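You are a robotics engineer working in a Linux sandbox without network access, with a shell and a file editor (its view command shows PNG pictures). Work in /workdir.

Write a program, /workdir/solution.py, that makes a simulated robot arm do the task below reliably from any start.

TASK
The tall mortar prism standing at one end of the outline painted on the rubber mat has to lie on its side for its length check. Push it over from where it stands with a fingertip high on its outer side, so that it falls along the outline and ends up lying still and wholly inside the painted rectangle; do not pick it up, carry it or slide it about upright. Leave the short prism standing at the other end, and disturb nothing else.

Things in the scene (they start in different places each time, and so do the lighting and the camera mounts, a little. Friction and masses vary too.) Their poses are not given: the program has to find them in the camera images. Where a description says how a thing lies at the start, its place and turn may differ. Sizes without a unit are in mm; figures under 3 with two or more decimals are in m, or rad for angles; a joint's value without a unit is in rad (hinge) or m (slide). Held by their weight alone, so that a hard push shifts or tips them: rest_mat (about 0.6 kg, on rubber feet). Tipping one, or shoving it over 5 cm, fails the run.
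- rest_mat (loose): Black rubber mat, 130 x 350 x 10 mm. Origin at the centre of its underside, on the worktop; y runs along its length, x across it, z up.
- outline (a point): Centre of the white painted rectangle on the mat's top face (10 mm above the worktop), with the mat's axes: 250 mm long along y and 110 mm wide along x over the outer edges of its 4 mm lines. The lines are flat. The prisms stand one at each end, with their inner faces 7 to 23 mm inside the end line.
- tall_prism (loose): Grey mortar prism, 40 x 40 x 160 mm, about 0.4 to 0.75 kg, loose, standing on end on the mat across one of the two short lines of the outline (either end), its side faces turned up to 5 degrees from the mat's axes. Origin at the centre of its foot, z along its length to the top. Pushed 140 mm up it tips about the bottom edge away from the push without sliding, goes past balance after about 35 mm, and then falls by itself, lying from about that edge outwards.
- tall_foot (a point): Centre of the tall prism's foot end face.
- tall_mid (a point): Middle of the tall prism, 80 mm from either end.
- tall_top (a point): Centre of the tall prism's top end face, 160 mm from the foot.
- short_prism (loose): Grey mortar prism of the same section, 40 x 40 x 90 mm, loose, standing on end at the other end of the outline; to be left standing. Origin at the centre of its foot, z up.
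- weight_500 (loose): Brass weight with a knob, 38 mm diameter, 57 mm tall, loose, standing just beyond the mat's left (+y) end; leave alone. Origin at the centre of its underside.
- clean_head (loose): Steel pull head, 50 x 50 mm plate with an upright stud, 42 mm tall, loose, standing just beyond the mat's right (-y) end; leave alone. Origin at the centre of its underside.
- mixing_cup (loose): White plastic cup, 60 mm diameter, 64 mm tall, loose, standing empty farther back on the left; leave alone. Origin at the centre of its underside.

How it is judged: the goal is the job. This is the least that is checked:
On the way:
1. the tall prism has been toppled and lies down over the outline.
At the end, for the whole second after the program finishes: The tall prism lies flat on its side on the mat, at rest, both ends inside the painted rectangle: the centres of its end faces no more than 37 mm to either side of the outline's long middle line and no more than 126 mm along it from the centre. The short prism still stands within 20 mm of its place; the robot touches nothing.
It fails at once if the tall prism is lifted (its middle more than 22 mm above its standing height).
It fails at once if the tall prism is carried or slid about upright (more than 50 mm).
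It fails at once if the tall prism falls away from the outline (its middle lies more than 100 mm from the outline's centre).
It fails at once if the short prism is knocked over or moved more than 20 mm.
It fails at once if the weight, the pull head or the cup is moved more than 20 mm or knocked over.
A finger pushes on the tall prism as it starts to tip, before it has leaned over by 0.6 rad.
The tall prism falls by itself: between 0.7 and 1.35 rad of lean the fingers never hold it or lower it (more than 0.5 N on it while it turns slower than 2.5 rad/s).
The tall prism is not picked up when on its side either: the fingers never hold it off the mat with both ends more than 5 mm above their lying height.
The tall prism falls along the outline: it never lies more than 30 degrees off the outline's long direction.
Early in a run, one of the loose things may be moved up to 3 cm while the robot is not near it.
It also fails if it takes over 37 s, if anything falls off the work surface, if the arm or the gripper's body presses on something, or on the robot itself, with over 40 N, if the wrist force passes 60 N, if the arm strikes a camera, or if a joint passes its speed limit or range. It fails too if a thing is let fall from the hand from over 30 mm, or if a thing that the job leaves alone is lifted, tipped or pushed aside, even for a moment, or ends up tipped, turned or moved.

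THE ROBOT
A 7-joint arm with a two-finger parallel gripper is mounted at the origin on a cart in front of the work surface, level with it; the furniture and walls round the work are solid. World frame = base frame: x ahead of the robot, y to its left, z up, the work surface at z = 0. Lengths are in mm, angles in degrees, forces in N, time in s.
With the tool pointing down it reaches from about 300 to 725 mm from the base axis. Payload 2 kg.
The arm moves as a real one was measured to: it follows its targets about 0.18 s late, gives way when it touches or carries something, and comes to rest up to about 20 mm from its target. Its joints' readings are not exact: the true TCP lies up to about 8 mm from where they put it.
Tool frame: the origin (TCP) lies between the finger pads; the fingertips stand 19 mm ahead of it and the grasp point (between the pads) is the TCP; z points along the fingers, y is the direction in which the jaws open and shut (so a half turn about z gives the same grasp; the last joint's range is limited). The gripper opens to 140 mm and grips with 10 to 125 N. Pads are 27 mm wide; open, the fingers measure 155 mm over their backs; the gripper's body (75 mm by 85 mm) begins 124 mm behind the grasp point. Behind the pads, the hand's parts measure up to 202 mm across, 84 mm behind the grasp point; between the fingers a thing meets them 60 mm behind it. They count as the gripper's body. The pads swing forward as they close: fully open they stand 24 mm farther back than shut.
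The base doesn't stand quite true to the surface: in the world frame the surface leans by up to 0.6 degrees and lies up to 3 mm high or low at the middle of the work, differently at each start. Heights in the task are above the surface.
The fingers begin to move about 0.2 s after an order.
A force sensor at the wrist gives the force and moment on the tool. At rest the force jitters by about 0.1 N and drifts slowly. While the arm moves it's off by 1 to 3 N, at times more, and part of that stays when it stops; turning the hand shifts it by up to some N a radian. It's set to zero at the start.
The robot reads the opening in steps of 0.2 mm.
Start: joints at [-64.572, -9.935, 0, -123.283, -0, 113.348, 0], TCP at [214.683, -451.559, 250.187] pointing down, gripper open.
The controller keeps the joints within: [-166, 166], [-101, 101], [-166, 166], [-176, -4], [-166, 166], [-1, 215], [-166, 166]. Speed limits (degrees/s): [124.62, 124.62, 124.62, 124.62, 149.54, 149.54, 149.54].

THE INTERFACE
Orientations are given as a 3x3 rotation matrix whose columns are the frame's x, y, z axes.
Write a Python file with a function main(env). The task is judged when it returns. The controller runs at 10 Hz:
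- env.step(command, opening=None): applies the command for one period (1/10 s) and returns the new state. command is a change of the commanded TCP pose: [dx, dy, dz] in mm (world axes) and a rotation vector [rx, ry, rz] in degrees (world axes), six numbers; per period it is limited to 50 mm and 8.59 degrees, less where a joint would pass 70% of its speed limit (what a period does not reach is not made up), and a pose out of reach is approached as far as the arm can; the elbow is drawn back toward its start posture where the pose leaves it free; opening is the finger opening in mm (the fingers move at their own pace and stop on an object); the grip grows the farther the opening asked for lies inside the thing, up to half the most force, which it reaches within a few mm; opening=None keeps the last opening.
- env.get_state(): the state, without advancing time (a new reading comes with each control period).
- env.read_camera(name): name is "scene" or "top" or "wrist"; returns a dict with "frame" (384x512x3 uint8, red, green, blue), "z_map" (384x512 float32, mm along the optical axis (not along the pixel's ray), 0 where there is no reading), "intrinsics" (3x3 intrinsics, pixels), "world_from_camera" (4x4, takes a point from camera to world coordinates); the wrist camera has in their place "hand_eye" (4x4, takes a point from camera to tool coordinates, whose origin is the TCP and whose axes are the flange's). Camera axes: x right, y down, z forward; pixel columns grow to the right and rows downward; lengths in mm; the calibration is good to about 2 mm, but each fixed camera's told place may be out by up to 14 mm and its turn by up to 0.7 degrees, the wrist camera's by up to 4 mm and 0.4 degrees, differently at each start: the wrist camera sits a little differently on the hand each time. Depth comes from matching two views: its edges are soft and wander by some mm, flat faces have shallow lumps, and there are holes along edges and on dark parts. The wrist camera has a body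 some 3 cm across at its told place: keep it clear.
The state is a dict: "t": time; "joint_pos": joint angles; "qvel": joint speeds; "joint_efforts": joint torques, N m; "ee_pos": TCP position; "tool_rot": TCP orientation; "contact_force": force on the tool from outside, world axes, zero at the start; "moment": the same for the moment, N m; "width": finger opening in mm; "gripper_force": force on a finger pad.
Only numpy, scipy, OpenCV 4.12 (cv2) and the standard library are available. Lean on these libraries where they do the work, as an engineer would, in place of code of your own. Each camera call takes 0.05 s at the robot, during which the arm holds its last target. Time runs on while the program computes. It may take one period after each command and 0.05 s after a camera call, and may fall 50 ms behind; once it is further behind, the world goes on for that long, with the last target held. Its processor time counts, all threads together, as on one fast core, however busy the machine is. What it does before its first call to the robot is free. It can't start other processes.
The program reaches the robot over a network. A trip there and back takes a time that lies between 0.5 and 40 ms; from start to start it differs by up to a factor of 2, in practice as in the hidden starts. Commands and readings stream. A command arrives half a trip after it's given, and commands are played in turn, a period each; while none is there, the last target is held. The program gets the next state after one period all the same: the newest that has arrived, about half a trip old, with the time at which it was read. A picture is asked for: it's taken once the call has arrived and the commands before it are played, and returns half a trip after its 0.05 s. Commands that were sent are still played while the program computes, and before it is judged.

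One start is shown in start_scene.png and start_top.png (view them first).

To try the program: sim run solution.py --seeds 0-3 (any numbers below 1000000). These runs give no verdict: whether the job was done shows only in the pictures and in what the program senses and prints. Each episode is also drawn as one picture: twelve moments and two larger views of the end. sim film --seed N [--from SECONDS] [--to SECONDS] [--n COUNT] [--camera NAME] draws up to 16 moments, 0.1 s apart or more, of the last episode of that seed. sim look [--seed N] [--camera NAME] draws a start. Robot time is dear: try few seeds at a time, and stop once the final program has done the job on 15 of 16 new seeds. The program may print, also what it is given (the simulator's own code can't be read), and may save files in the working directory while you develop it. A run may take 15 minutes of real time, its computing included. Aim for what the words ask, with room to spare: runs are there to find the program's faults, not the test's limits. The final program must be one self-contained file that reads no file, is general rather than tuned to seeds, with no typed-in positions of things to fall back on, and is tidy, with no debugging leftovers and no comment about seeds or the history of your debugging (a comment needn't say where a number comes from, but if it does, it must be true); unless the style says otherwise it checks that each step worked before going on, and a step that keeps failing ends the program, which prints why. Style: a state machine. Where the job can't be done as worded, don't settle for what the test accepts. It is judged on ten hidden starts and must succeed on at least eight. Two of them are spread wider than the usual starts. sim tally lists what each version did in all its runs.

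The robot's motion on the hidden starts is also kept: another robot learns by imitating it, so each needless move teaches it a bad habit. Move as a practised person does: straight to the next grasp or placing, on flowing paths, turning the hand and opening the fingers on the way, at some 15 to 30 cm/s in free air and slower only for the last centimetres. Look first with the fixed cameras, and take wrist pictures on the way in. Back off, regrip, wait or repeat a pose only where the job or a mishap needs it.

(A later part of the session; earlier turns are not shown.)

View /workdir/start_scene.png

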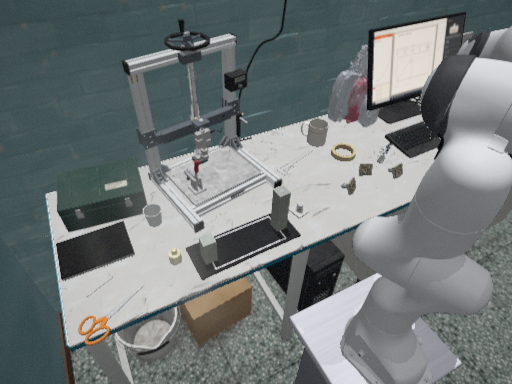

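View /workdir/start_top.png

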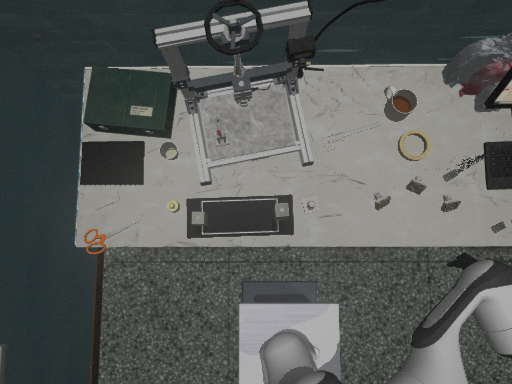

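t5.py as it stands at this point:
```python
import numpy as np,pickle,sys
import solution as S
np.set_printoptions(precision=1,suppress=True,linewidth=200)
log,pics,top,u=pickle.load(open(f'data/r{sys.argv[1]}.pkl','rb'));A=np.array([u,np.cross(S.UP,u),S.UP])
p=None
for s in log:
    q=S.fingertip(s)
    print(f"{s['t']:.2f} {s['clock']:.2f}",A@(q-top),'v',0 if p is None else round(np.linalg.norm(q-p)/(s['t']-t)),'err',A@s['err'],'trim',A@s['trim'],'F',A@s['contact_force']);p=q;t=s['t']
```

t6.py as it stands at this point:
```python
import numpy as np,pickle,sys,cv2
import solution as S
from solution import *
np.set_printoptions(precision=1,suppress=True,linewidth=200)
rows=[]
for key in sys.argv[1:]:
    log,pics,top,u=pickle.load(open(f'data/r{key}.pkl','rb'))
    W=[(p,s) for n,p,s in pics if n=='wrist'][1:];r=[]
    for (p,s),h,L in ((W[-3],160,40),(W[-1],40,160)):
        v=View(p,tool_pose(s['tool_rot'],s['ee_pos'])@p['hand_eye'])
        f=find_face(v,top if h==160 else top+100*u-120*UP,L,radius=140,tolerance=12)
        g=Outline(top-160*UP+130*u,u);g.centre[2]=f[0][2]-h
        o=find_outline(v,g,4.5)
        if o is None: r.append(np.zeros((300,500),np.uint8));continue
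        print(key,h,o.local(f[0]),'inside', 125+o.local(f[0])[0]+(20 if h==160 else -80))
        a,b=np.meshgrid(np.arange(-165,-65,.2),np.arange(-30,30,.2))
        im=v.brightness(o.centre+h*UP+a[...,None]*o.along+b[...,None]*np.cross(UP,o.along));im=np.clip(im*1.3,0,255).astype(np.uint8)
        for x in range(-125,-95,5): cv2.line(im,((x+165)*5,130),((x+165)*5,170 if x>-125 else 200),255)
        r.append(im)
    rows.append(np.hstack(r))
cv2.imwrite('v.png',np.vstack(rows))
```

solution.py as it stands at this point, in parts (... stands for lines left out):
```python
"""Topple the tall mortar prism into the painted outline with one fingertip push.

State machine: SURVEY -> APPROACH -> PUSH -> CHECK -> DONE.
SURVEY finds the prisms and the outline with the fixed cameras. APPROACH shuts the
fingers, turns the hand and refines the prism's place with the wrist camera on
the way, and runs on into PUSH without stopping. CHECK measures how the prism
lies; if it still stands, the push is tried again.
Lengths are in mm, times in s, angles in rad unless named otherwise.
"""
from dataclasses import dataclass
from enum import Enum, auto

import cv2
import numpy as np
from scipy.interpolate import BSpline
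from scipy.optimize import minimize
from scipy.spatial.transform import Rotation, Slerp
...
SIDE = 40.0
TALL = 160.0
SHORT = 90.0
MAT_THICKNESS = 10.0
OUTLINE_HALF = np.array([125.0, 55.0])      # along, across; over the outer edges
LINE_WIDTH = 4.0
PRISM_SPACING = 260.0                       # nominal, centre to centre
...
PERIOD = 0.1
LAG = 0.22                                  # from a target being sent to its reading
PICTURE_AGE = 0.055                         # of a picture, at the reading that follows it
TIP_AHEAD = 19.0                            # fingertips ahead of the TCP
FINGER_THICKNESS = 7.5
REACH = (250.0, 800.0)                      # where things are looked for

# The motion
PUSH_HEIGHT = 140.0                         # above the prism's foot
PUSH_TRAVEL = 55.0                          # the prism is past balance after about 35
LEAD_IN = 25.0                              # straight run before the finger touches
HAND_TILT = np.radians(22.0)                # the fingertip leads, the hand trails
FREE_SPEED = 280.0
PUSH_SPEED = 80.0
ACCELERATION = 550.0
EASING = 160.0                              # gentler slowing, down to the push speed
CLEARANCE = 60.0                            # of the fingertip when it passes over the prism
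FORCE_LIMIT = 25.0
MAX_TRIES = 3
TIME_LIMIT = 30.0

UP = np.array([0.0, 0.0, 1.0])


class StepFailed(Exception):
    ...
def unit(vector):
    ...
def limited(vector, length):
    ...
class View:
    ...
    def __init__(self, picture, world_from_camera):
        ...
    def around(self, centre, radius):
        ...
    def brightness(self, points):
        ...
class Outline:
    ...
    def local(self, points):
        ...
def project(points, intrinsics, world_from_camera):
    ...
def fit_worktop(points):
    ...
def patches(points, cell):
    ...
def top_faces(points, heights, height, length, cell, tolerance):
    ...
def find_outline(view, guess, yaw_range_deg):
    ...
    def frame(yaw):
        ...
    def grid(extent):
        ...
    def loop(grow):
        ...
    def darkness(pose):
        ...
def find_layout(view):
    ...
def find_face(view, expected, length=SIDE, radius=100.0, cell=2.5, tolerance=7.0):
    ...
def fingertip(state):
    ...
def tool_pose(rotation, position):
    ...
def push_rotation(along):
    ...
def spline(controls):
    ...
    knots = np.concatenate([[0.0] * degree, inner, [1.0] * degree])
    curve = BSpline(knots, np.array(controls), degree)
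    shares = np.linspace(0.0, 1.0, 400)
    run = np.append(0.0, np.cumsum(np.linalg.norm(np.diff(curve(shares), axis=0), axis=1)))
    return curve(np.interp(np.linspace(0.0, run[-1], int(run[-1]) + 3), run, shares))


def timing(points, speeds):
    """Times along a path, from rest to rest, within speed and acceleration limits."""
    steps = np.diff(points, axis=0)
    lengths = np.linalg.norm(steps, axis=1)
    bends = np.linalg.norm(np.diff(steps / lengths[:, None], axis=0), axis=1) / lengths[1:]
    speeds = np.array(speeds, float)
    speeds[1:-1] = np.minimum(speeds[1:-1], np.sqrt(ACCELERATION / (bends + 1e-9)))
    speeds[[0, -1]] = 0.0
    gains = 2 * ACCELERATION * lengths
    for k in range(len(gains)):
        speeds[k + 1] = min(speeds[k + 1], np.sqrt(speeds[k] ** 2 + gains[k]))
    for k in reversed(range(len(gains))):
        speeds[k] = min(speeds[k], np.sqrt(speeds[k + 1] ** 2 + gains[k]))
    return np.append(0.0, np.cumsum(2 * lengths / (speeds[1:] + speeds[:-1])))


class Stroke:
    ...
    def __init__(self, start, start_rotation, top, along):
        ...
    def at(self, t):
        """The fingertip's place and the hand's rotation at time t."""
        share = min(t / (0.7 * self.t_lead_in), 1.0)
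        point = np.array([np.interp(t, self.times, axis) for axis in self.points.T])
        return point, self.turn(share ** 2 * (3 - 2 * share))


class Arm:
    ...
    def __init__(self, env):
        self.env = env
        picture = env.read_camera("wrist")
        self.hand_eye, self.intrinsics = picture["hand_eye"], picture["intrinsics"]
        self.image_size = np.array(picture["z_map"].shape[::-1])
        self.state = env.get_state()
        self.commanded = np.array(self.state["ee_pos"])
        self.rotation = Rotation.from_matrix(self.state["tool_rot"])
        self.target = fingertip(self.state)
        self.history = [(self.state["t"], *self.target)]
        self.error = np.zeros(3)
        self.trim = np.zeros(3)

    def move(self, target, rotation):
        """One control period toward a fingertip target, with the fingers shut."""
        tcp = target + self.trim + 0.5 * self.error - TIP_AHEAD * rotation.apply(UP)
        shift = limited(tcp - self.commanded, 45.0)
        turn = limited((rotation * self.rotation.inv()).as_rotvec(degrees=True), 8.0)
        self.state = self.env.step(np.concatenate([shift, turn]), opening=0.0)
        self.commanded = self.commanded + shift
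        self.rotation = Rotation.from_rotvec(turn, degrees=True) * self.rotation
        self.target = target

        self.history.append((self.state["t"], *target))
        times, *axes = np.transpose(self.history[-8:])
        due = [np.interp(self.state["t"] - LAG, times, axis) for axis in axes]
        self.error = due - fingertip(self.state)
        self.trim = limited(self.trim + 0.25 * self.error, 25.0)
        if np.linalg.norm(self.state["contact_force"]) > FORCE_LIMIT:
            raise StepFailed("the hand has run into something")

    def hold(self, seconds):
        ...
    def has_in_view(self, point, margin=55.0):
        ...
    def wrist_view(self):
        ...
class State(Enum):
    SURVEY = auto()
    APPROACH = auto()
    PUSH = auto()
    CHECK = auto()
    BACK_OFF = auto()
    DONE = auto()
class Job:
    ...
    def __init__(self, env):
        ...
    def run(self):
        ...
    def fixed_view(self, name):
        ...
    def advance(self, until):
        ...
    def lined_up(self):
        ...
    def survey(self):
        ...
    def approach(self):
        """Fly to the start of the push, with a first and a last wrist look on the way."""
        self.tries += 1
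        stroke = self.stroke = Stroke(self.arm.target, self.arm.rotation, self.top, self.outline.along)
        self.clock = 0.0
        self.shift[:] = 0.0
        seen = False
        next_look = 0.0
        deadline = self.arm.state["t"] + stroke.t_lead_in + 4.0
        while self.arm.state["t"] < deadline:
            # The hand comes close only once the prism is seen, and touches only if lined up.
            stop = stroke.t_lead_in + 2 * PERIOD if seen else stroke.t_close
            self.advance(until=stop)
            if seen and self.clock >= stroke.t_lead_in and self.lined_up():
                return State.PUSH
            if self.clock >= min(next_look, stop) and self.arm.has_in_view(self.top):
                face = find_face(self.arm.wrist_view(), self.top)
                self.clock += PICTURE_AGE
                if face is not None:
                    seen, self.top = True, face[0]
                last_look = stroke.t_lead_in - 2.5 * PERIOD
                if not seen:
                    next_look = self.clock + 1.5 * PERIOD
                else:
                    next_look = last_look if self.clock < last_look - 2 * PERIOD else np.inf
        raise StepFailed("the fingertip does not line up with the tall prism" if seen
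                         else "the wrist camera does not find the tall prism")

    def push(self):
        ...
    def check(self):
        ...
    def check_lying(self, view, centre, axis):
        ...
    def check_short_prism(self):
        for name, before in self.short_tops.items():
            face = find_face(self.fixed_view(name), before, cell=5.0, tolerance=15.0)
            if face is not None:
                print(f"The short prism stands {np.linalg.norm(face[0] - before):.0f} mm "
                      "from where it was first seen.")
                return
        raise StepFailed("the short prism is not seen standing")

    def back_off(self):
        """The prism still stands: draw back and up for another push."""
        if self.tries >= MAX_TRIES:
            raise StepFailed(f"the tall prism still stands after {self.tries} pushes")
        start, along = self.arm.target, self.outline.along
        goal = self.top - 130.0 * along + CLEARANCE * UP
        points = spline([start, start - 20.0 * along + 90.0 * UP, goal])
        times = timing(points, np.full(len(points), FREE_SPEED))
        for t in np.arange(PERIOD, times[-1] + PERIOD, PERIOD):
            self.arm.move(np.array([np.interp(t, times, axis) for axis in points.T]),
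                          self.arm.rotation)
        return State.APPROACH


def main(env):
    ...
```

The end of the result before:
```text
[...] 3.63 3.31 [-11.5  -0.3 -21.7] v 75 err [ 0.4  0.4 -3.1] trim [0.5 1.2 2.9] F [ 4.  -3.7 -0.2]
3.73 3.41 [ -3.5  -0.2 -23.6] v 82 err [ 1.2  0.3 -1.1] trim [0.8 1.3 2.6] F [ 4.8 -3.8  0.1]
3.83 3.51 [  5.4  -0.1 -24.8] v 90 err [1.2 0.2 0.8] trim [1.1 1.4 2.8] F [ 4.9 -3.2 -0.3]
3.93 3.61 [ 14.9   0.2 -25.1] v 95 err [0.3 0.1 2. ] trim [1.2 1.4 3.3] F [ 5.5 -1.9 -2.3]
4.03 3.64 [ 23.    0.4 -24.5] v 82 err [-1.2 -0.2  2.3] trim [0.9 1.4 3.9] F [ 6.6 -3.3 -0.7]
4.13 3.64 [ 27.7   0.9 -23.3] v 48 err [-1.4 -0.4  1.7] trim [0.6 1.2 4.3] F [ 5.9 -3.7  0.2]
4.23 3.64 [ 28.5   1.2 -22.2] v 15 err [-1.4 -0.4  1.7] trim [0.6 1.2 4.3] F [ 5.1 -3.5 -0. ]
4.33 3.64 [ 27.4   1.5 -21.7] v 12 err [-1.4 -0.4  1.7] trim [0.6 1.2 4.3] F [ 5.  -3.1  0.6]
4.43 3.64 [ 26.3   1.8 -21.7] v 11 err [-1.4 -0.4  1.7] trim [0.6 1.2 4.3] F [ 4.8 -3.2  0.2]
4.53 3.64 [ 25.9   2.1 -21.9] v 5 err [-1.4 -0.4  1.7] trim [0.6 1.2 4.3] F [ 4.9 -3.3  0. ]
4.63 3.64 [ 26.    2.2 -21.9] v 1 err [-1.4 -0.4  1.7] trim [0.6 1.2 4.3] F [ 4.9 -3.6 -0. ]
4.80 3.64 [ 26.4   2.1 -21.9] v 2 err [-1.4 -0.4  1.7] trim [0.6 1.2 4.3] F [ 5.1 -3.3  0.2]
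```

```bash
cd /workdir; sed -i 's/        print(key,h,o.local(f\[0\]),/        print(key,h,o.centre,f[0],o.local(f[0]),/' t6.py; python3 t6.py 335538 338071 356537 356924; cat > t7.py <<'E'
import numpy as np,pickle,sys,cv2
from solution import *
rows=[]
for key in sys.argv[1:]:
    log,pics,top,u=pickle.load(open(f'data/r{key}.pkl','rb'))
    W=[p for n,p,s in pics if n=='wrist'][1:]
    rows.append(np.hstack([W[i]['frame'][...,::-1] for i in(0,-3,-1)]))
cv2.imwrite('w.png',np.vstack(rows))
E
python3 t7.py 335538 338071
```

View /workdir/v.png

View /workdir/w.png

```text
335538 160 [446.9 200.1   6.6] [422.3  73.8 166.6] [-128.6    3. ] inside 16.366757929463375
335538 40 [447.3 196.6  11.8] [447.1 170.3  51.8] [-26.   -4.2] inside 18.999989686685552
338071 160 [450.4 174.3   3.2] [457.3  41.8 163.2] [-132.6   -2.4] inside 12.352874972071902
338071 40 [453.2 170.2  10.2] [463.3 133.3  50.2] [-37.2  -8.9] inside 7.802229918534067
356537 160 [454.3 117.6   5.1] [479.9 -10.9 165.1] [-131.    -2.2] inside 13.950538997886497
356537 40 [455.3 117.4  11.4] [464.3  81.3  51.4] [-37.2  -2.4] inside 7.8098755139184135
356924 160 [471.7 202.6   9.9] [470.6 341.9 169.9] [-139.4   -0.7] inside 5.623390674321598
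356924 40 [470.9 203.8  17. ] [467.7 237.9  57. ] [-34.1  -2.9] inside 10.906338073056645
```

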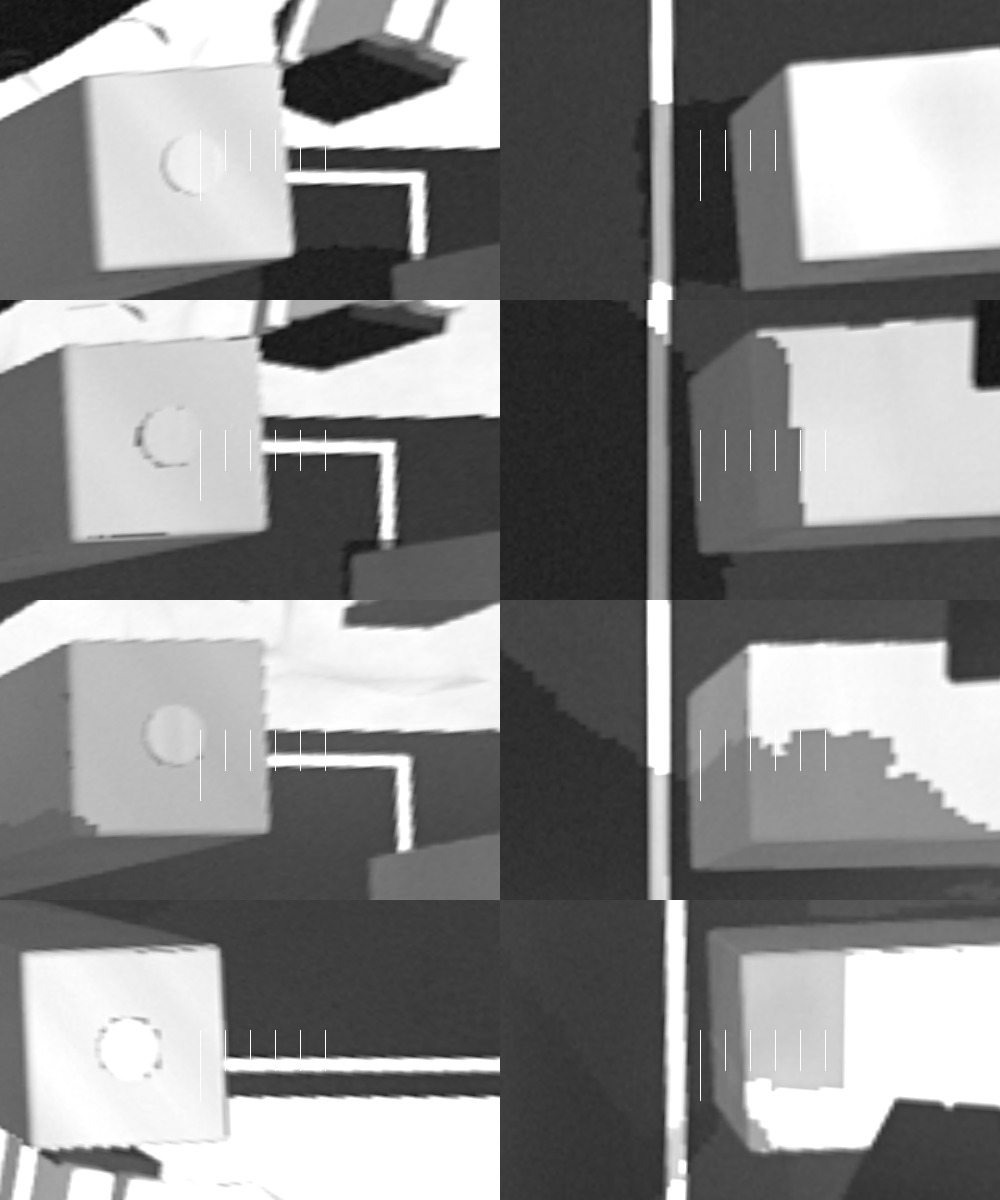

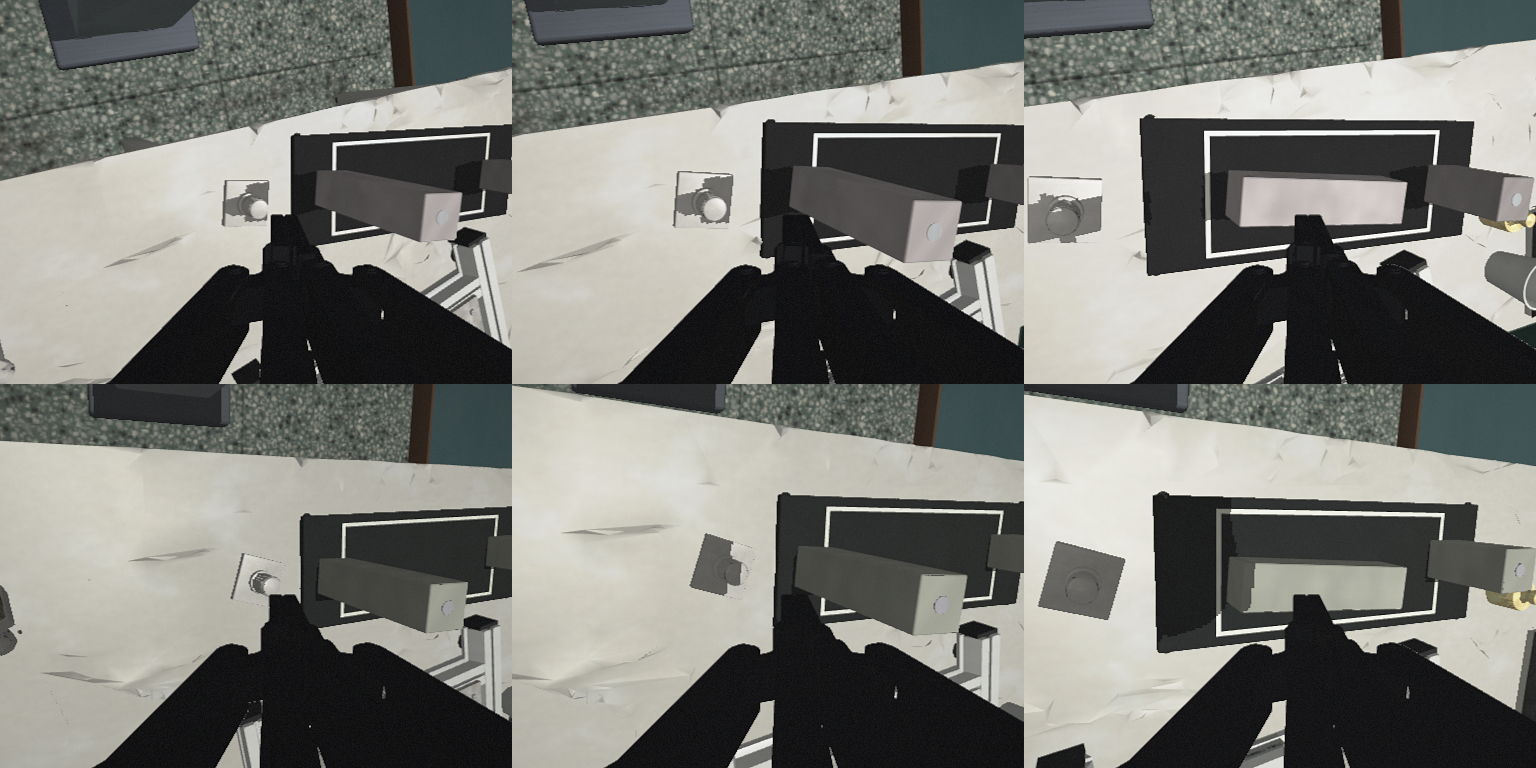

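```bash
cd /workdir; python3 - <<'E'
import pickle,numpy as np
np.set_printoptions(precision=0,suppress=True,linewidth=200)
log=pickle.load(open('data/r356924.pkl','rb'))[0]
print(np.abs([s['qvel'] for s in log]).max(0)); print(np.min([s['joint_pos'] for s in log],0),np.max([s['joint_pos'] for s in log],0))
s=open('solution.py').read()
def rep(a,b):
    global s
    assert a in s,a
    s=s.replace(a,b)
rep("+ 0.5 * self.error","+ ERROR_GAIN * self.error")
rep("self.trim + 0.25 * self.error","self.trim + TRIM_GAIN * self.error")
rep("FORCE_LIMIT =","""ERROR_GAIN = np.array([0.4, 0.4, 0.0])      # none vertically, where the arm is springy
TRIM_GAIN = np.array([0.25, 0.25, 0.15])
FORCE_LIMIT =""")
open('solution.py','w').write(s)
d=open('dev.py').read()
for name,inj in (('f1',"j.top=j.top+40*j.outline.along+25*np.cross(S.UP,j.outline.along)"),('f2',"j.top=j.top-40*j.outline.along-25*np.cross(S.UP,j.outline.along)"),('f3',"S.PUSH_HEIGHT=185.")):
    open(name+'.py','w').write(d.replace("    j.run();",f"""    sv=j.survey; bo=j.back_off
    def survey():
        r=sv(); {inj}; return r
    def back_off():
        S.PUSH_HEIGHT=140.; print(' BACK OFF'); return bo()
    j.survey=survey; j.back_off=back_off
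    j.run();"""))
E
for f in f1 f2; do sim run $f.py --seeds 3-4; done; sim run f3.py --seeds 3; python3 t5.py 338071 | tail -62
```

```text
[48. 58. 25. 65. 37. 30. 38.]
[ -65.  -39.    0. -148.  -31.   80.   -0.] [ 36.  40.  48. -66.   3. 113.  57.]
seed 3: ran (6.35 s, 0.11 s of it while the program computed)
  peaks (forces smoothed over 0.04 s; joint_speed as a share of its limit): {'wrist_N': 1.44, 'joint_speed': 0.24}
  printed:
     look t=2.38 to_lead=0.66 (array([ 23. , -47.5,   2.2]), -11.9)
     look t=2.84 to_lead=0.20 (array([2.9, 2. , 1.1]), -3.1)
     look t=4.81 to_lead=-1.07 (array([10.5,  1.1,  0.4]), -3.8)
     look t=4.97 to_lead=-1.07 (array([10.1,  2.5,  0.4]), -3.3)
    The tall prism lies inside the outline (room to the outline's edge: 9 mm along, 22 mm across).
     look t=4.97 to_lead=-1.07 (array([-0.7, -0.4, -0.1]), -2.3)
    The short prism stands 1 mm from where it was first seen.
     key 338071 top [456.4  32.6 169.8] u [ -4. 100.   0.] touch [-24.6  -3.4 -25.6] end [ 28.4   1.1 -23.4] maxF 4.2
seed 4: ran (7.92 s, 0.11 s of it while the program computed)
  peaks (forces smoothed over 0.04 s; joint_speed as a share of its limit): {'wrist_N': 2.08, 'joint_speed': 0.55}
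  printed:
     look t=3.46 to_lead=1.16 (array([-11.6,  29.9,   6.7]), -2.9)
     look t=4.42 to_lead=0.20 (array([-0.6,  2.8,  2.8]), -0.0)
     look t=6.39 to_lead=-1.07 (array([-1.5, -3.5, -0.4]), -2.2)
     look t=6.56 to_lead=-1.07 (array([-1.2, -3.4, -0.4]), -2.0)
    The tall prism lies inside the outline (room to the outline's edge: 9 mm along, 30 mm across).
     look t=6.56 to_lead=-1.07 (array([ 1.5, -1.6, -1.9]), -2.7)
    The short prism stands 3 mm from where it was first seen.
     key 356924 top [469.1 342.7 177.4] u [   1. -100.    0.] touch [-23.8   0.5 -18.1] end [ 29.   -2.1 -23. ] maxF 7.3
seed 3 drawn, picture: /workdir/pics/film_18_3.png
seed 4 drawn, picture: /workdir/pics/film_18_4.png
2 run
seed 3: ran (6.15 s, 0.11 s of it while the program computed)
  peaks (forces smoothed over 0.04 s; joint_speed as a share of its limit): {'wrist_N': 2.0, 'joint_speed': 0.28}
  printed:
     look t=2.27 to_lead=0.64 (array([-27.3,  34. ,   1. ]), -2.2)
     look t=2.74 to_lead=0.18 (array([ 2.6, -1.2,  2. ]), -4.9)
     look t=4.61 to_lead=-1.07 (array([8. , 2.2, 0.7]), -3.8)
     look t=4.78 to_lead=-1.07 (array([8.6, 0.4, 0.8]), -3.8)
    The tall prism lies inside the outline (room to the outline's edge: 8 mm along, 21 mm across).
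     look t=4.78 to_lead=-1.07 (array([ 0.7,  0.7, -0.3]), -0.7)
    The short prism stands 1 mm from where it was first seen.
     key 338071 top [458.7  32.9 169.4] u [ -4. 100.   0.] touch [-25.   -0.4 -22.3] end [ 26.8   1.7 -22.9] maxF 4.5
seed 4: ran (8.16 s, 0.11 s of it while the program computed)
  peaks (forces smoothed over 0.04 s; joint_speed as a share of its limit): {'wrist_N': 2.29, 'joint_speed': 0.51}
  printed:
     look t=3.66 to_lead=1.17 None
     look t=3.92 to_lead=0.92 None
     look t=4.19 to_lead=0.69 (array([ 40.4, -48.4,   9.2]), -1.1)
     look t=4.66 to_lead=0.23 (array([-2.3,  2.1,  0.7]), -2.9)
     look t=6.62 to_lead=-1.07 (array([-0.8, -3.4, -0.8]), -2.2)
     look t=6.78 to_lead=-1.07 (array([-2.4, -3.5, -0.8]), -0.9)
    The tall prism lies inside the outline (room to the outline's edge: 9 mm along, 30 mm across).
     look t=6.78 to_lead=-1.07 (array([-1.6,  0. , -1.9]), -2.9)
    The short prism stands 2 mm from where it was first seen.
     key 356924 top [468.8 343.3 177.7] u [   1. -100.    0.] touch [-24.9  -1.5 -17.5] end [ 29.1  -2.2 -23. ] maxF 7.2
seed 3 drawn, picture: /workdir/pics/film_20_3.png
seed 4 drawn, picture: /workdir/pics/film_20_4.png
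2 run
seed 3: ran (10.36 s, 0.11 s of it while the program computed)
  peaks (forces smoothed over 0.04 s; joint_speed as a share of its limit): {'wrist_N': 1.56, 'joint_speed': 0.24}
  printed:
     look t=2.17 to_lead=0.78 (array([ -0.9, -10.8,   0.7]), -7.9)
     look t=2.74 to_lead=0.23 (array([1.4, 2.1, 2.2]), -5.1)
     look t=4.71 to_lead=-1.07 None
     look t=4.71 to_lead=-1.07 (array([1.7, 4. , 1.8]), -4.9)
     BACK OFF
     look t=6.17 to_lead=0.88 (array([-2.5, -2.2, -2.5]), -8.7)
     look t=6.84 to_lead=0.23 (array([1.1, 1.7, 1.1]), -2.2)
     look t=8.81 to_lead=-1.07 (array([ 9.7, -0.7,  0.4]), -3.7)
     look t=8.97 to_lead=-1.07 (array([8.9, 1.6, 0.4]), -3.1)
    The tall prism lies inside the outline (room to the outline's edge: 10 mm along, 23 mm across).
     look t=8.97 to_lead=-1.07 (array([ 0.8, -1.1,  0.8]), -3.7)
    The short prism stands 2 mm from where it was first seen.
     key 338071 top [457.7  33.8 169.8] u [ -4. 100.   0.] touch [-21.   -1.8 -25.6] end [ 27.9   1.5 -23.6] maxF 5.7
seed 3 drawn, picture: /workdir/pics/film_21_3.png
1 run
2.48 2.16 [-132.8    8.9   59.1] v 157 err [ 5.4 -4.1 -4.6] trim [-3.  -2.   4.3] F [-0.5  1.7  1. ]
2.58 2.26 [-119.2    4.4   49.2] v 174 err [ 5.5 -1.4 -5.4] trim [-1.6 -2.4  3.5] F [-0.5  2.1 -0.7]
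2.67 2.36 [-104.8    1.6   39.1] v 178 err [ 3.5  0.6 -4.4] trim [-0.8 -2.2  2.8] F [ 1.1  1.  -1.6]
2.84 2.51 [-84.4   0.1  25.1] v 149 err [ 0.6  1.8 -2.7] trim [-0.6 -1.8  2.4] F [0.9 1.  0.2]
2.94 2.61 [-76.   -0.1  20.7] v 95 err [-0.7  2.1  0.8] trim [-0.8 -1.2  2.6] F [-0.5  2.6 -0.8]
3.04 2.71 [-66.8  -0.3  18.4] v 95 err [1.5 1.9 1.9] trim [-0.4 -0.8  2.8] F [-1.   2.6 -0.3]
3.14 2.81 [-57.3  -0.2  18.3] v 95 err [2.1 1.7 2.5] trim [ 0.1 -0.4  3.2] F [0.2 2.8 0.4]
3.24 2.91 [-47.8  -0.1  19.5] v 96 err [1.9 1.1 2.6] trim [ 0.6 -0.1  3.6] F [-0.8  1.5  0.2]
3.34 3.01 [-38.6   0.1  20.9] v 93 err [0.7 0.8 1.8] trim [0.8 0.1 3.9] F [-0.7  2.4  0. ]
3.44 3.11 [-30.    0.3  21.9] v 87 err [-0.3  0.4  0.6] trim [0.7 0.2 4. ] F [0.5 3.2 0.8]
3.54 3.21 [-22.    0.5  22.3] v 80 err [-0.8  0.1 -0.3] trim [0.5 0.3 3.9] F [1.  2.6 0.5]
3.64 3.31 [-14.4   0.5  22.3] v 76 err [-0.7 -0.1 -0.6] trim [0.3 0.2 3.8] F [-0.5  1.7  0.8]
3.74 3.41 [-6.8  0.4 21.9] v 76 err [-0.3 -0.1 -0.5] trim [0.2 0.2 3.8] F [0.2 1.8 1.3]
3.84 3.51 [ 1.1  0.3 21.6] v 79 err [ 0.1 -0.  -0.2] trim [0.3 0.2 3.7] F [-0.1  1.7  0.5]
3.94 3.61 [ 9.2  0.1 21.3] v 82 err [0.2 0.1 0.2] trim [0.3 0.2 3.8] F [0.9 2.  1. ]
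4.04 3.65 [16.8  0.2 21. ] v 76 err [0.1 0.3 0.5] trim [0.4 0.3 3.8] F [-0.1  1.4  0.4]
4.14 3.65 [22.   0.5 20.9] v 52 err [0.5 0.2 0.7] trim [0.5 0.4 3.9] F [ 0.4  1.5 -0.3]
4.24 3.65 [24.2  0.7 21.1] v 22 err [0.5 0.2 0.7] trim [0.5 0.4 3.9] F [0.5 1.7 0.3]
4.34 3.65 [24.2  0.8 21.3] v 2 err [0.5 0.2 0.7] trim [0.5 0.4 3.9] F [-0.2  2.2  0.2]
4.44 3.65 [23.6  0.8 21.5] v 6 err [0.5 0.2 0.7] trim [0.5 0.4 3.9] F [-0.   2.3  0.6]
4.54 3.65 [23.3  0.7 21.6] v 3 err [0.5 0.2 0.7] trim [0.5 0.4 3.9] F [0.2 2.3 0.5]
4.64 3.65 [23.5  0.6 21.8] v 3 err [0.5 0.2 0.7] trim [0.5 0.4 3.9] F [0.3 2.3 0.6]
4.81 3.65 [24.3  0.4 22. ] v 5 err [0.5 0.2 0.7] trim [0.5 0.4 3.9] F [0.3 2.2 0.2]
4.91 3.65 [24.6  0.3 22.3] v 4 err [-0.2  0.   1.7] trim [0.4 0.4 4.2] F [0.7 2.2 0.1]
5.01 3.65 [24.2 -0.2 23.8] v 16 err [-0.6  0.1  1.7] trim [0.3 0.4 4.4] F [ 0.4  1.7 -0.2]
5.11 3.65 [22.  -1.6 28.4] v 53 err [-0.2  0.6  0.5] trim [0.3 0.5 4.5] F [-0.7  1.4 -1. ]
5.21 3.65 [17.5 -1.9 38.6] v 111 err [0.1 2.  2.3] trim [0.3 1.  4.9] F [-0.1  2.6 -0.8]
5.31 3.65 [ 8.2 -1.4 52.7] v 169 err [-0.   2.2  3.9] trim [0.3 1.6 5.5] F [ 0.1  0.7 -0.6]
5.41 3.65 [-5.4 -1.  66.4] v 193 err [-0.2  1.7  4.1] trim [0.2 2.  6.1] F [0.9 1.9 2.2]
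5.51 3.65 [-23.2  -0.4  76.4] v 205 err [-0.1  1.2  2. ] trim [0.2 2.3 6.4] F [ 0.7  1.9 -0.4]
5.61 3.65 [-45.4   1.3  82.2] v 230 err [ 0.3  0.3 -0.5] trim [0.3 2.4 6.3] F [0.3 1.4 1.9]
5.71 3.65 [-69.9   2.6  82.7] v 245 err [ 0.2 -1.6 -3.2] trim [0.3 2.  5.8] F [1.8 3.6 4. ]
5.81 3.65 [-92.1   2.6  78.3] v 226 err [-1.2 -3.2 -5.4] trim [-0.   1.2  5. ] F [-0.6  2.6  0.6]
5.91 3.65 [-108.8    1.6   71.5] v 180 err [-1.5 -3.6 -5.5] trim [-0.4  0.3  4.2] F [-0.3  4.2  0.4]
6.01 3.65 [-119.2   -0.1   65.1] v 123 err [-1.6 -2.7 -3.6] trim [-0.8 -0.4  3.6] F [-1.1  3.2 -0.9]
6.11 0.10 [-123.9   -2.1   60.7] v 68 err [-2.6 -1.2 -0.9] trim [-1.4 -0.7  3.5] F [-0.8  1.5  0.6]
6.28 0.26 [-125.1   -3.6   57.9] v 20 err [-3.8  0.7  1.3] trim [-2.4 -0.5  3.7] F [0.5 1.5 0.3]
6.38 0.35 [-124.8   -3.2   56.7] v 13 err [-3.9  2.1  2.3] trim [-3.4  0.   4. ] F [0.3 1.7 0.8]
6.47 0.45 [-123.1   -1.3   50.5] v 66 err [-2.1  2.  -1.9] trim [-3.9  0.5  3.7] F [-0.9  1.8  1.9]
6.58 0.55 [-119.7    0.5   37.4] v 137 err [-0.4  0.7 -4.6] trim [-4.   0.7  3.1] F [-0.2  2.3  1.8]
6.67 0.65 [-113.     2.5   20.8] v 180 err [ 2.7 -0.4 -5.5] trim [-3.3  0.6  2.2] F [1.4 1.9 0. ]
6.78 0.75 [-102.3    3.6    5.5] v 188 err [ 5.1 -1.9 -3.9] trim [-2.1  0.1  1.6] F [ 1.2  0.5 -0. ]
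6.94 0.91 [-81.4   3.6 -12.3] v 164 err [ 4.9 -2.7 -1. ] trim [-0.8 -0.5  1.5] F [ 1.5  1.8 -0.6]
7.04 1.01 [-72.    2.8 -18. ] v 111 err [ 1.7 -2.5  1.4] trim [-0.4 -1.1  1.7] F [-1.2  1.7  0.1]
7.14 1.11 [-62.1   1.5 -22.4] v 109 err [ 1.8 -1.8  0.7] trim [ 0.1 -1.6  1.8] F [ 0.2  0.7 -1.5]
7.24 1.21 [-52.9   0.4 -25.1] v 97 err [ 1.  -0.8  0.7] trim [ 0.3 -1.8  1.9] F [ 0.3  1.2 -0.5]
7.34 1.31 [-44.3  -0.9 -26.4] v 88 err [0.7 0.  2. ] trim [ 0.5 -1.8  2.2] F [-0.5  2.1  0.6]
7.44 1.41 [-36.2  -1.8 -26.7] v 81 err [0.5 1.1 3.3] trim [ 0.6 -1.5  2.7] F [-0.1  1.9  0.2]
7.54 1.51 [-28.3  -1.9 -26.4] v 79 err [0.7 1.9 3.8] trim [ 0.8 -1.   3.3] F [-0.3  1.1 -0. ]
7.64 1.61 [-21.   -1.8 -25.6] v 74 err [0.9 2.  3.5] trim [ 1.  -0.5  3.8] F [-0.8  1.9  1.2]
7.74 1.71 [-14.   -2.  -24.1] v 72 err [1.5 1.9 2.8] trim [ 1.4 -0.1  4.2] F [-1.3  2.   1.3]
7.84 1.81 [ -5.8  -1.9 -22.7] v 83 err [2.5 2.  1.3] trim [2.  0.5 4.4] F [-2.1  2.6  1.3]
7.94 1.91 [  3.5  -1.3 -22.1] v 93 err [ 2.4  1.9 -0.1] trim [2.6 0.9 4.4] F [0.4 2.3 1.3]
8.04 2.01 [ 13.3  -0.2 -22.4] v 99 err [ 1.1  1.3 -0.7] trim [2.9 1.3 4.3] F [0.1 2.3 0.5]
8.14 2.06 [ 22.   1. -23.] v 87 err [-0.7  0.2 -0.5] trim [2.7 1.3 4.2] F [0.4 2.3 0.6]
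8.24 2.06 [ 27.    1.7 -23.4] v 51 err [-1.4 -1.   0.2] trim [2.4 1.1 4.3] F [0.9 2.3 0.3]
8.34 2.06 [ 28.2   1.9 -23.6] v 13 err [-1.4 -1.   0.2] trim [2.4 1.1 4.3] F [0.2 2.  0.4]
8.44 2.06 [ 28.1   1.8 -23.7] v 2 err [-1.4 -1.   0.2] trim [2.4 1.1 4.3] F [0.  1.9 0.4]
8.54 2.06 [ 28.    1.7 -23.7] v 2 err [-1.4 -1.   0.2] trim [2.4 1.1 4.3] F [-0.   2.   0.3]
8.64 2.06 [ 27.8   1.6 -23.7] v 2 err [-1.4 -1.   0.2] trim [2.4 1.1 4.3] F [0.2 2.1 0.3]
8.74 2.06 [ 27.7   1.6 -23.6] v 1 err [-1.4 -1.   0.2] trim [2.4 1.1 4.3] F [0.2 2.  0.2]
8.91 2.06 [ 27.9   1.5 -23.6] v 1 err [-1.4 -1.   0.2] trim [2.4 1.1 4.3] F [0.1 2.  0.2]
```

```bash
cd /workdir; python3 - <<'E'
s=open('solution.py').read()
def rep(a,b):
    global s
    assert a in s,a
    s=s.replace(a,b)
rep("PUSH_TRAVEL = 55.0","PUSH_TRAVEL = 60.0")
rep("lies; if it still stands, the push is tried again.","lies; if it still stands, BACK_OFF draws the hand back for another push.")
rep('''        stroke = self.stroke = Stroke(self.arm.target, self.arm.rotation, self.top, self.outline.along)
''','''        stroke = Stroke(self.arm.target, self.arm.rotation, self.top, self.outline.along)
        self.stroke = stroke
''')
rep('''        seen = False
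        next_look = 0.0
''','''        seen = False
        next_look, last_look = 0.0, stroke.t_lead_in - 2.5 * PERIOD
''')
rep('''                if face is not None:
                    seen, self.top = True, face[0]
                last_look = stroke.t_lead_in - 2.5 * PERIOD
''','''                if face is not None:
                    seen, self.top = True, face[0]
''')
rep('''def timing(''','''def interpolate(t, times, points):
    return np.array([np.interp(t, times, axis) for axis in np.transpose(points)])


def timing(''')
rep('''        point = np.array([np.interp(t, self.times, axis) for axis in self.points.T])
        return point, self.turn(''','''        return interpolate(t, self.times, self.points), self.turn(''')
rep('''            self.arm.move(np.array([np.interp(t, times, axis) for axis in points.T]),
                          self.arm.rotation)
''','''            self.arm.move(interpolate(t, times, points), self.arm.rotation)
''')
rep('''[(self.state["t"], *self.target)]''','''[(self.state["t"], self.target)]''')
rep('''        self.history.append((self.state["t"], *target))
        times, *axes = np.transpose(self.history[-8:])
        due = [np.interp(self.state["t"] - LAG, times, axis) for axis in axes]
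''','''        self.history.append((self.state["t"], target))
        due = interpolate(self.state["t"] - LAG, *zip(*self.history[-8:]))
''')
open('solution.py','w').write(s)
E
sed -n '1,60p;205,520p' solution.py; sim run solution.py --seeds 100-107
```

```text
"""Topple the tall mortar prism into the painted outline with one fingertip push.

State machine: SURVEY -> APPROACH -> PUSH -> CHECK -> DONE.
SURVEY finds the prisms and the outline with the fixed cameras. APPROACH shuts the
fingers, turns the hand and refines the prism's place with the wrist camera on
the way, and runs on into PUSH without stopping. CHECK measures how the prism
lies; if it still stands, BACK_OFF draws the hand back for another push.
Lengths are in mm, times in s, angles in rad unless named otherwise.
"""
from dataclasses import dataclass
from enum import Enum, auto

import cv2
import numpy as np
from scipy.interpolate import BSpline
from scipy.optimize import minimize
from scipy.spatial.transform import Rotation, Slerp

cv2.setNumThreads(1)

# The things
SIDE = 40.0
TALL = 160.0
SHORT = 90.0
MAT_THICKNESS = 10.0
OUTLINE_HALF = np.array([125.0, 55.0])      # along, across; over the outer edges
LINE_WIDTH = 4.0
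PRISM_SPACING = 260.0                       # nominal, centre to centre

# The robot
PERIOD = 0.1
LAG = 0.22                                  # from a target being sent to its reading
PICTURE_AGE = 0.055                         # of a picture, at the reading that follows it
TIP_AHEAD = 19.0                            # fingertips ahead of the TCP
FINGER_THICKNESS = 7.5
REACH = (250.0, 800.0)                      # where things are looked for

# The motion
PUSH_HEIGHT = 140.0                         # above the prism's foot
PUSH_TRAVEL = 60.0                          # the prism is past balance after about 35
LEAD_IN = 25.0                              # straight run before the finger touches
HAND_TILT = np.radians(22.0)                # the fingertip leads, the hand trails
FREE_SPEED = 280.0
PUSH_SPEED = 80.0
ACCELERATION = 550.0
EASING = 160.0                              # gentler slowing, down to the push speed
CLEARANCE = 60.0                            # of the fingertip when it passes over the prism
ERROR_GAIN = np.array([0.4, 0.4, 0.0])      # none vertically, where the arm is springy
TRIM_GAIN = np.array([0.25, 0.25, 0.15])
FORCE_LIMIT = 25.0
MAX_TRIES = 3
TIME_LIMIT = 30.0

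UP = np.array([0.0, 0.0, 1.0])


class StepFailed(Exception):
    """A step did not work; the message says why."""


    """The tall prism's top, the short prism's top and the outline, or None."""
    distance = np.linalg.norm(view.points[:, :2], axis=1)
    points = view.points[(distance > REACH[0]) & (distance < REACH[1])]
    worktop = fit_worktop(points)
    heights = points[:, 2] - worktop(points) - MAT_THICKNESS
    talls, shorts = (top_faces(points, heights, height, SIDE, cell=5.0, tolerance=15.0)
                     for height in (TALL, SHORT))
    for tall, _ in talls:
        for short, _ in shorts:
            span = np.append((short - tall)[:2], 0.0)
            if abs(np.linalg.norm(span) - PRISM_SPACING) > 60.0:
                continue
            middle = (tall + short) / 2
            middle[2] = worktop(middle) + MAT_THICKNESS
            outline = find_outline(view, Outline(middle, unit(span)), yaw_range_deg=15.0)
            if outline is not None:
                return tall, short, outline
    return None


def find_face(view, expected, length=SIDE, radius=100.0, cell=2.5, tolerance=7.0):
    """The top face nearest the expected place, as (centre, long axis), or None."""
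    points = view.around(expected, radius)
    faces = top_faces(points, points[:, 2], expected[2], length, cell, tolerance)
    return min(faces, key=lambda face: np.linalg.norm(face[0] - expected), default=None)


# ---------------------------------------------------------------------- motion

def fingertip(state):
    return state["ee_pos"] + TIP_AHEAD * state["tool_rot"][:, 2]


def tool_pose(rotation, position):
    pose = np.eye(4)
    pose[:3, :3], pose[:3, 3] = rotation, position
    return pose


def push_rotation(along):
    """Back of a finger square to the push, wrist camera on the robot's side."""
    z = np.sin(HAND_TILT) * along - np.cos(HAND_TILT) * UP
    x = np.cross(along, UP)
    x *= np.sign(x[0])
    return Rotation.from_matrix(np.column_stack([x, np.cross(z, x), z]))


def spline(controls):
    """Points about 1 mm apart on a smooth curve guided by the control points."""
    degree = min(3, len(controls) - 1)
    inner = np.linspace(0.0, 1.0, len(controls) - degree + 1)
    knots = np.concatenate([[0.0] * degree, inner, [1.0] * degree])
    curve = BSpline(knots, np.array(controls), degree)
    shares = np.linspace(0.0, 1.0, 400)
    run = np.append(0.0, np.cumsum(np.linalg.norm(np.diff(curve(shares), axis=0), axis=1)))
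    return curve(np.interp(np.linspace(0.0, run[-1], int(run[-1]) + 3), run, shares))


def interpolate(t, times, points):
    return np.array([np.interp(t, times, axis) for axis in np.transpose(points)])


def timing(points, speeds):
    """Times along a path, from rest to rest, within speed and acceleration limits."""
    steps = np.diff(points, axis=0)
    lengths = np.linalg.norm(steps, axis=1)
    bends = np.linalg.norm(np.diff(steps / lengths[:, None], axis=0), axis=1) / lengths[1:]
    speeds = np.array(speeds, float)
    speeds[1:-1] = np.minimum(speeds[1:-1], np.sqrt(ACCELERATION / (bends + 1e-9)))
    speeds[[0, -1]] = 0.0
    gains = 2 * ACCELERATION * lengths
    for k in range(len(gains)):
        speeds[k + 1] = min(speeds[k + 1], np.sqrt(speeds[k] ** 2 + gains[k]))
    for k in reversed(range(len(gains))):
        speeds[k] = min(speeds[k], np.sqrt(speeds[k + 1] ** 2 + gains[k]))
    return np.append(0.0, np.cumsum(2 * lengths / (speeds[1:] + speeds[:-1])))


class Stroke:
    """One flowing fingertip path: to the prism's outer side and on through the push."""

    def __init__(self, start, start_rotation, top, along):
        self.top, self.along = top, along
        contact = top - (TALL - PUSH_HEIGHT) * UP - SIDE / 2 * along
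        touch = contact - FINGER_THICKNESS * (np.cos(HAND_TILT) * along + np.sin(HAND_TILT) * UP)
        lead_in = touch - LEAD_IN * along
        run_up = (lead_in - start) @ along
        if run_up > 0.0:                    # the outer side faces the hand
            swoop = min(0.7 * run_up, 150.0)
            aside = start - lead_in + run_up * along
            guides = [lead_in - swoop * (1.1 * along - 0.5 * UP) + 0.15 * aside,
                      lead_in - swoop * (0.55 * along - 0.3 * UP),
                      lead_in - swoop * 0.2 * along]
        else:                               # over the prism and down behind it
            over = top + CLEARANCE * UP
            guides = [over + 150.0 * along, over - 20.0 * along, over - 90.0 * along,
                      lead_in - 40.0 * along]
        way_in = spline([start, *guides, lead_in])
        push = np.linspace(lead_in, touch + PUSH_TRAVEL * along, 60)[1:]
        self.points = np.vstack([way_in, push])
        to_go = np.maximum(len(way_in) - np.arange(len(self.points)), 0)
        speeds = np.minimum(FREE_SPEED, np.sqrt(PUSH_SPEED ** 2 + 2 * EASING * to_go))
        self.times = timing(self.points, speeds)

        offsets = self.points - top
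        close = (np.linalg.norm(offsets[:, :2], axis=1) < 90.0) & (offsets[:, 2] < 45.0)
        self.t_close = self.times[np.argmax(close)]
        self.t_lead_in = self.times[len(way_in) - 1]
        self.t_end = self.times[-1]
        self.turn = Slerp([0, 1], Rotation.concatenate([start_rotation, push_rotation(along)]))

    def at(self, t):
        """The fingertip's place and the hand's rotation at time t."""
        share = min(t / (0.7 * self.t_lead_in), 1.0)
        return interpolate(t, self.times, self.points), self.turn(share ** 2 * (3 - 2 * share))


class Arm:
    """Leads the fingertip along targets, making up for the arm's steady error."""

    def __init__(self, env):
        self.env = env
        picture = env.read_camera("wrist")
        self.hand_eye, self.intrinsics = picture["hand_eye"], picture["intrinsics"]
        self.image_size = np.array(picture["z_map"].shape[::-1])
        self.state = env.get_state()
        self.commanded = np.array(self.state["ee_pos"])
        self.rotation = Rotation.from_matrix(self.state["tool_rot"])
        self.target = fingertip(self.state)
        self.history = [(self.state["t"], self.target)]
        self.error = np.zeros(3)
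        self.trim = np.zeros(3)

    def move(self, target, rotation):
        """One control period toward a fingertip target, with the fingers shut."""
        tcp = target + self.trim + ERROR_GAIN * self.error - TIP_AHEAD * rotation.apply(UP)
        shift = limited(tcp - self.commanded, 45.0)
        turn = limited((rotation * self.rotation.inv()).as_rotvec(degrees=True), 8.0)
        self.state = self.env.step(np.concatenate([shift, turn]), opening=0.0)
        self.commanded = self.commanded + shift
        self.rotation = Rotation.from_rotvec(turn, degrees=True) * self.rotation
        self.target = target

        self.history.append((self.state["t"], target))
        due = interpolate(self.state["t"] - LAG, *zip(*self.history[-8:]))
        self.error = due - fingertip(self.state)
        self.trim = limited(self.trim + TRIM_GAIN * self.error, 25.0)
        if np.linalg.norm(self.state["contact_force"]) > FORCE_LIMIT:
            raise StepFailed("the hand has run into something")

    def hold(self, seconds):
        for _ in range(round(seconds / PERIOD)):
            self.state = self.env.step(np.zeros(6))

    def has_in_view(self, point, margin=55.0):
        """Whether a point lies this many pixels inside the wrist camera's picture."""
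        pose = tool_pose(self.state["tool_rot"], self.state["ee_pos"]) @ self.hand_eye
        pixel = project(point, self.intrinsics, pose)
        return np.all((pixel > margin) & (pixel < self.image_size - margin))

    def wrist_view(self):
        """A wrist picture, placed where the hand was when it was taken."""
        before = self.state
        picture = self.env.read_camera("wrist")
        after = self.state = self.env.get_state()
        share = max(0.0, 1.0 - PICTURE_AGE / max(after["t"] - before["t"], 1e-3))
        turn = Slerp([0, 1], Rotation.from_matrix([before["tool_rot"], after["tool_rot"]]))
        position = before["ee_pos"] + share * (after["ee_pos"] - before["ee_pos"])
        return View(picture, tool_pose(turn(share).as_matrix(), position) @ self.hand_eye)


# --------------------------------------------------------------- state machine

class State(Enum):
    SURVEY = auto()
    APPROACH = auto()
    PUSH = auto()
    CHECK = auto()
    BACK_OFF = auto()
    DONE = auto()


class Job:
    """Each state's method does its step, checks it and returns the next state."""

    def __init__(self, env):
        self.env = env
        self.arm = Arm(env)
        self.tries = 0
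        self.top = None             # centre of the tall prism's top face
        self.outline = None
        self.short_tops = {}        # the short prism's top, as each fixed camera saw it
        self.stroke = None
        self.clock = 0.0            # time along the stroke
        self.shift = np.zeros((2, 3))   # two smoothing stages of the stroke's correction

    def run(self):
        steps = {State.SURVEY: self.survey, State.APPROACH: self.approach,
                 State.PUSH: self.push, State.CHECK: self.check, State.BACK_OFF: self.back_off}
        state = State.SURVEY
        try:
            while state is not State.DONE:
                if self.arm.state["t"] > TIME_LIMIT:
                    raise StepFailed("out of time")
                state = steps[state]()
        except StepFailed as reason:
            print(f"Stopped in {state.name}: {reason}.")

    def fixed_view(self, name):
        picture = self.env.read_camera(name)
        return View(picture, picture["world_from_camera"])

    def advance(self, until):
        """Go one period along the stroke, easing it over to where the prism was last seen."""
        self.clock = min(self.clock + PERIOD, until)
        self.shift[0] += 0.6 * (self.top - self.stroke.top - self.shift[0])
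        self.shift[1] += 0.6 * (self.shift[0] - self.shift[1])
        point, rotation = self.stroke.at(self.clock)
        self.arm.move(point + self.shift[1], rotation)

    def lined_up(self):
        """Whether the fingertip is heading for the middle of the prism's side."""
        miss = self.top - self.stroke.top - self.shift[1] + self.arm.error
        return abs(miss @ np.cross(UP, self.stroke.along)) < 10.0 and abs(miss[2]) < 10.0

    def survey(self):
        for _ in range(MAX_TRIES):
            layouts = {name: find_layout(self.fixed_view(name)) for name in ("top", "scene")}
            layouts = {name: layout for name, layout in layouts.items() if layout is not None}
            if layouts:
                tops, shorts, outlines = zip(*layouts.values())
                self.top = np.mean(tops, axis=0)
                self.outline = Outline(np.mean([o.centre for o in outlines], axis=0),
                                       unit(np.sum([o.along for o in outlines], axis=0)))
                self.short_tops = dict(zip(layouts, shorts))
                return State.APPROACH
        raise StepFailed("no tall and short prism seen at the ends of a painted outline")

    def approach(self):
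        """Fly to the start of the push, with a first and a last wrist look on the way."""
        self.tries += 1
        stroke = Stroke(self.arm.target, self.arm.rotation, self.top, self.outline.along)
        self.stroke = stroke
        self.clock = 0.0
        self.shift[:] = 0.0
        seen = False
        next_look, last_look = 0.0, stroke.t_lead_in - 2.5 * PERIOD
        deadline = self.arm.state["t"] + stroke.t_lead_in + 4.0
        while self.arm.state["t"] < deadline:
            # The hand comes close only once the prism is seen, and touches only if lined up.
            stop = stroke.t_lead_in + 2 * PERIOD if seen else stroke.t_close
            self.advance(until=stop)
            if seen and self.clock >= stroke.t_lead_in and self.lined_up():
                return State.PUSH
            if self.clock >= min(next_look, stop) and self.arm.has_in_view(self.top):
                face = find_face(self.arm.wrist_view(), self.top)
                self.clock += PICTURE_AGE
                if face is not None:
                    seen, self.top = True, face[0]
                if not seen:
                    next_look = self.clock + 1.5 * PERIOD
                else:
                    next_look = last_look if self.clock < last_look - 2 * PERIOD else np.inf
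        raise StepFailed("the fingertip does not line up with the tall prism" if seen
                         else "the wrist camera does not find the tall prism")

    def push(self):
        """Push the prism past balance, stop, and let it fall and settle."""
        while self.clock < self.stroke.t_end:
            self.advance(until=self.stroke.t_end)
        self.arm.hold(0.6)
        return State.CHECK

    def check(self):
        """Measure how the prism lies in the outline, in two pictures to see it is still."""
        along = self.outline.along
        foot = self.top - TALL * UP
        expected = foot + (SIDE + TALL) / 2 * along + SIDE * UP
        previous = None
        for _ in range(6):
            view = self.arm.wrist_view()
            face = find_face(view, expected, TALL, radius=140.0, tolerance=12.0)
            if face is None:
                standing = find_face(view, self.top, tolerance=12.0)
                if standing is not None:
                    self.top = standing[0]
                    return State.BACK_OFF
            elif previous is not None and np.linalg.norm(face[0] - previous[0]) < 3.0:
                self.check_lying(view, *face)
                self.check_short_prism()
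                return State.DONE
            previous = face
            self.arm.hold(PERIOD)
        raise StepFailed("the tall prism is seen neither lying still nor standing")

    def check_lying(self, view, centre, axis):
        guess = Outline(centre + 30.0 * self.outline.along - SIDE * UP, self.outline.along)
        outline = find_outline(view, guess, yaw_range_deg=4.5)
        if outline is None:
            raise StepFailed("the tall prism is down, but the outline is not seen round it")
        corners = np.array([centre + a * TALL / 2 * axis + b * SIDE / 2 * np.cross(UP, axis)
                            for a in (-1, 1) for b in (-1, 1)])
        room = OUTLINE_HALF - np.abs(outline.local(corners)).max(axis=0)
        summary = f"room to the outline's edge: {room[0]:.0f} mm along, {room[1]:.0f} mm across"
        if room.min() < 0.0:
            raise StepFailed(f"the tall prism lies over the line ({summary})")
        print(f"The tall prism lies inside the outline ({summary}).")

    def check_short_prism(self):
        for name, before in self.short_tops.items():
            face = find_face(self.fixed_view(name), before, cell=5.0, tolerance=15.0)
            if face is not None:
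                print(f"The short prism stands {np.linalg.norm(face[0] - before):.0f} mm "
                      "from where it was first seen.")
                return
        raise StepFailed("the short prism is not seen standing")
seed 100: ran (5.8 s)
  peaks (forces smoothed over 0.04 s; joint_speed as a share of its limit): {'wrist_N': 1.27, 'joint_speed': 0.29}
  printed:
    The tall prism lies inside the outline (room to the outline's edge: 18 mm along, 30 mm across).
    The short prism stands 4 mm from where it was first seen.
seed 101: ran (6.07 s, 0.05 s of it while the program computed)
  peaks (forces smoothed over 0.04 s; joint_speed as a share of its limit): {'wrist_N': 1.45, 'joint_speed': 0.28}
  printed:
    The tall prism lies inside the outline (room to the outline's edge: 12 mm along, 23 mm across).
    The short prism stands 2 mm from where it was first seen.
seed 102: ran (6.42 s)
  peaks (forces smoothed over 0.04 s; joint_speed as a share of its limit): {'wrist_N': 1.27, 'joint_speed': 0.2}
  printed:
    The tall prism lies inside the outline (room to the outline's edge: 11 mm along, 29 mm across).
    The short prism stands 2 mm from where it was first seen.
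seed 103: ran (7.32 s)
  peaks (forces smoothed over 0.04 s; joint_speed as a share of its limit): {'wrist_N': 1.82, 'joint_speed': 0.27}
  printed:
    The tall prism lies inside the outline (room to the outline's edge: 24 mm along, 27 mm across).
    The short prism stands 2 mm from where it was first seen.
seed 104: ran (7.92 s)
  peaks (forces smoothed over 0.04 s; joint_speed as a share of its limit): {'wrist_N': 1.74, 'joint_speed': 0.63}
  printed:
    The tall prism lies inside the outline (room to the outline's edge: 12 mm along, 30 mm across).
    The short prism stands 2 mm from where it was first seen.
seed 105: ran (6.23 s)
  peaks (forces smoothed over 0.04 s; joint_speed as a share of its limit): {'wrist_N': 1.28, 'joint_speed': 0.23}
  printed:
    The tall prism lies inside the outline (room to the outline's edge: 12 mm along, 34 mm across).
    The short prism stands 0 mm from where it was first seen.
seed 106: ran (7.69 s)
  peaks (forces smoothed over 0.04 s; joint_speed as a share of its limit): {'wrist_N': 1.96, 'joint_speed': 0.41}
  printed:
    The tall prism lies inside the outline (room to the outline's edge: 21 mm along, 29 mm across).
    The short prism stands 1 mm from where it was first seen.
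seed 107: ran (5.93 s)
  peaks (forces smoothed over 0.04 s; joint_speed as a share of its limit): {'wrist_N': 1.43, 'joint_speed': 0.3}
  printed:
    The tall prism lies inside the outline (room to the outline's edge: 21 mm along, 15 mm across).
    The short prism stands 2 mm from where it was first seen.
seed 100 drawn, picture: /workdir/pics/film_29_100.png
seed 101 drawn, picture: /workdir/pics/film_29_101.png
seed 102 drawn, picture: /workdir/pics/film_29_102.png
seed 103 drawn, picture: /workdir/pics/film_29_103.png
seed 104 drawn, picture: /workdir/pics/film_29_104.png
seed 105 drawn, picture: /workdir/pics/film_29_105.png
seed 106 drawn, picture: /workdir/pics/film_29_106.png
seed 107 drawn, picture: /workdir/pics/film_29_107.png
8 run
```

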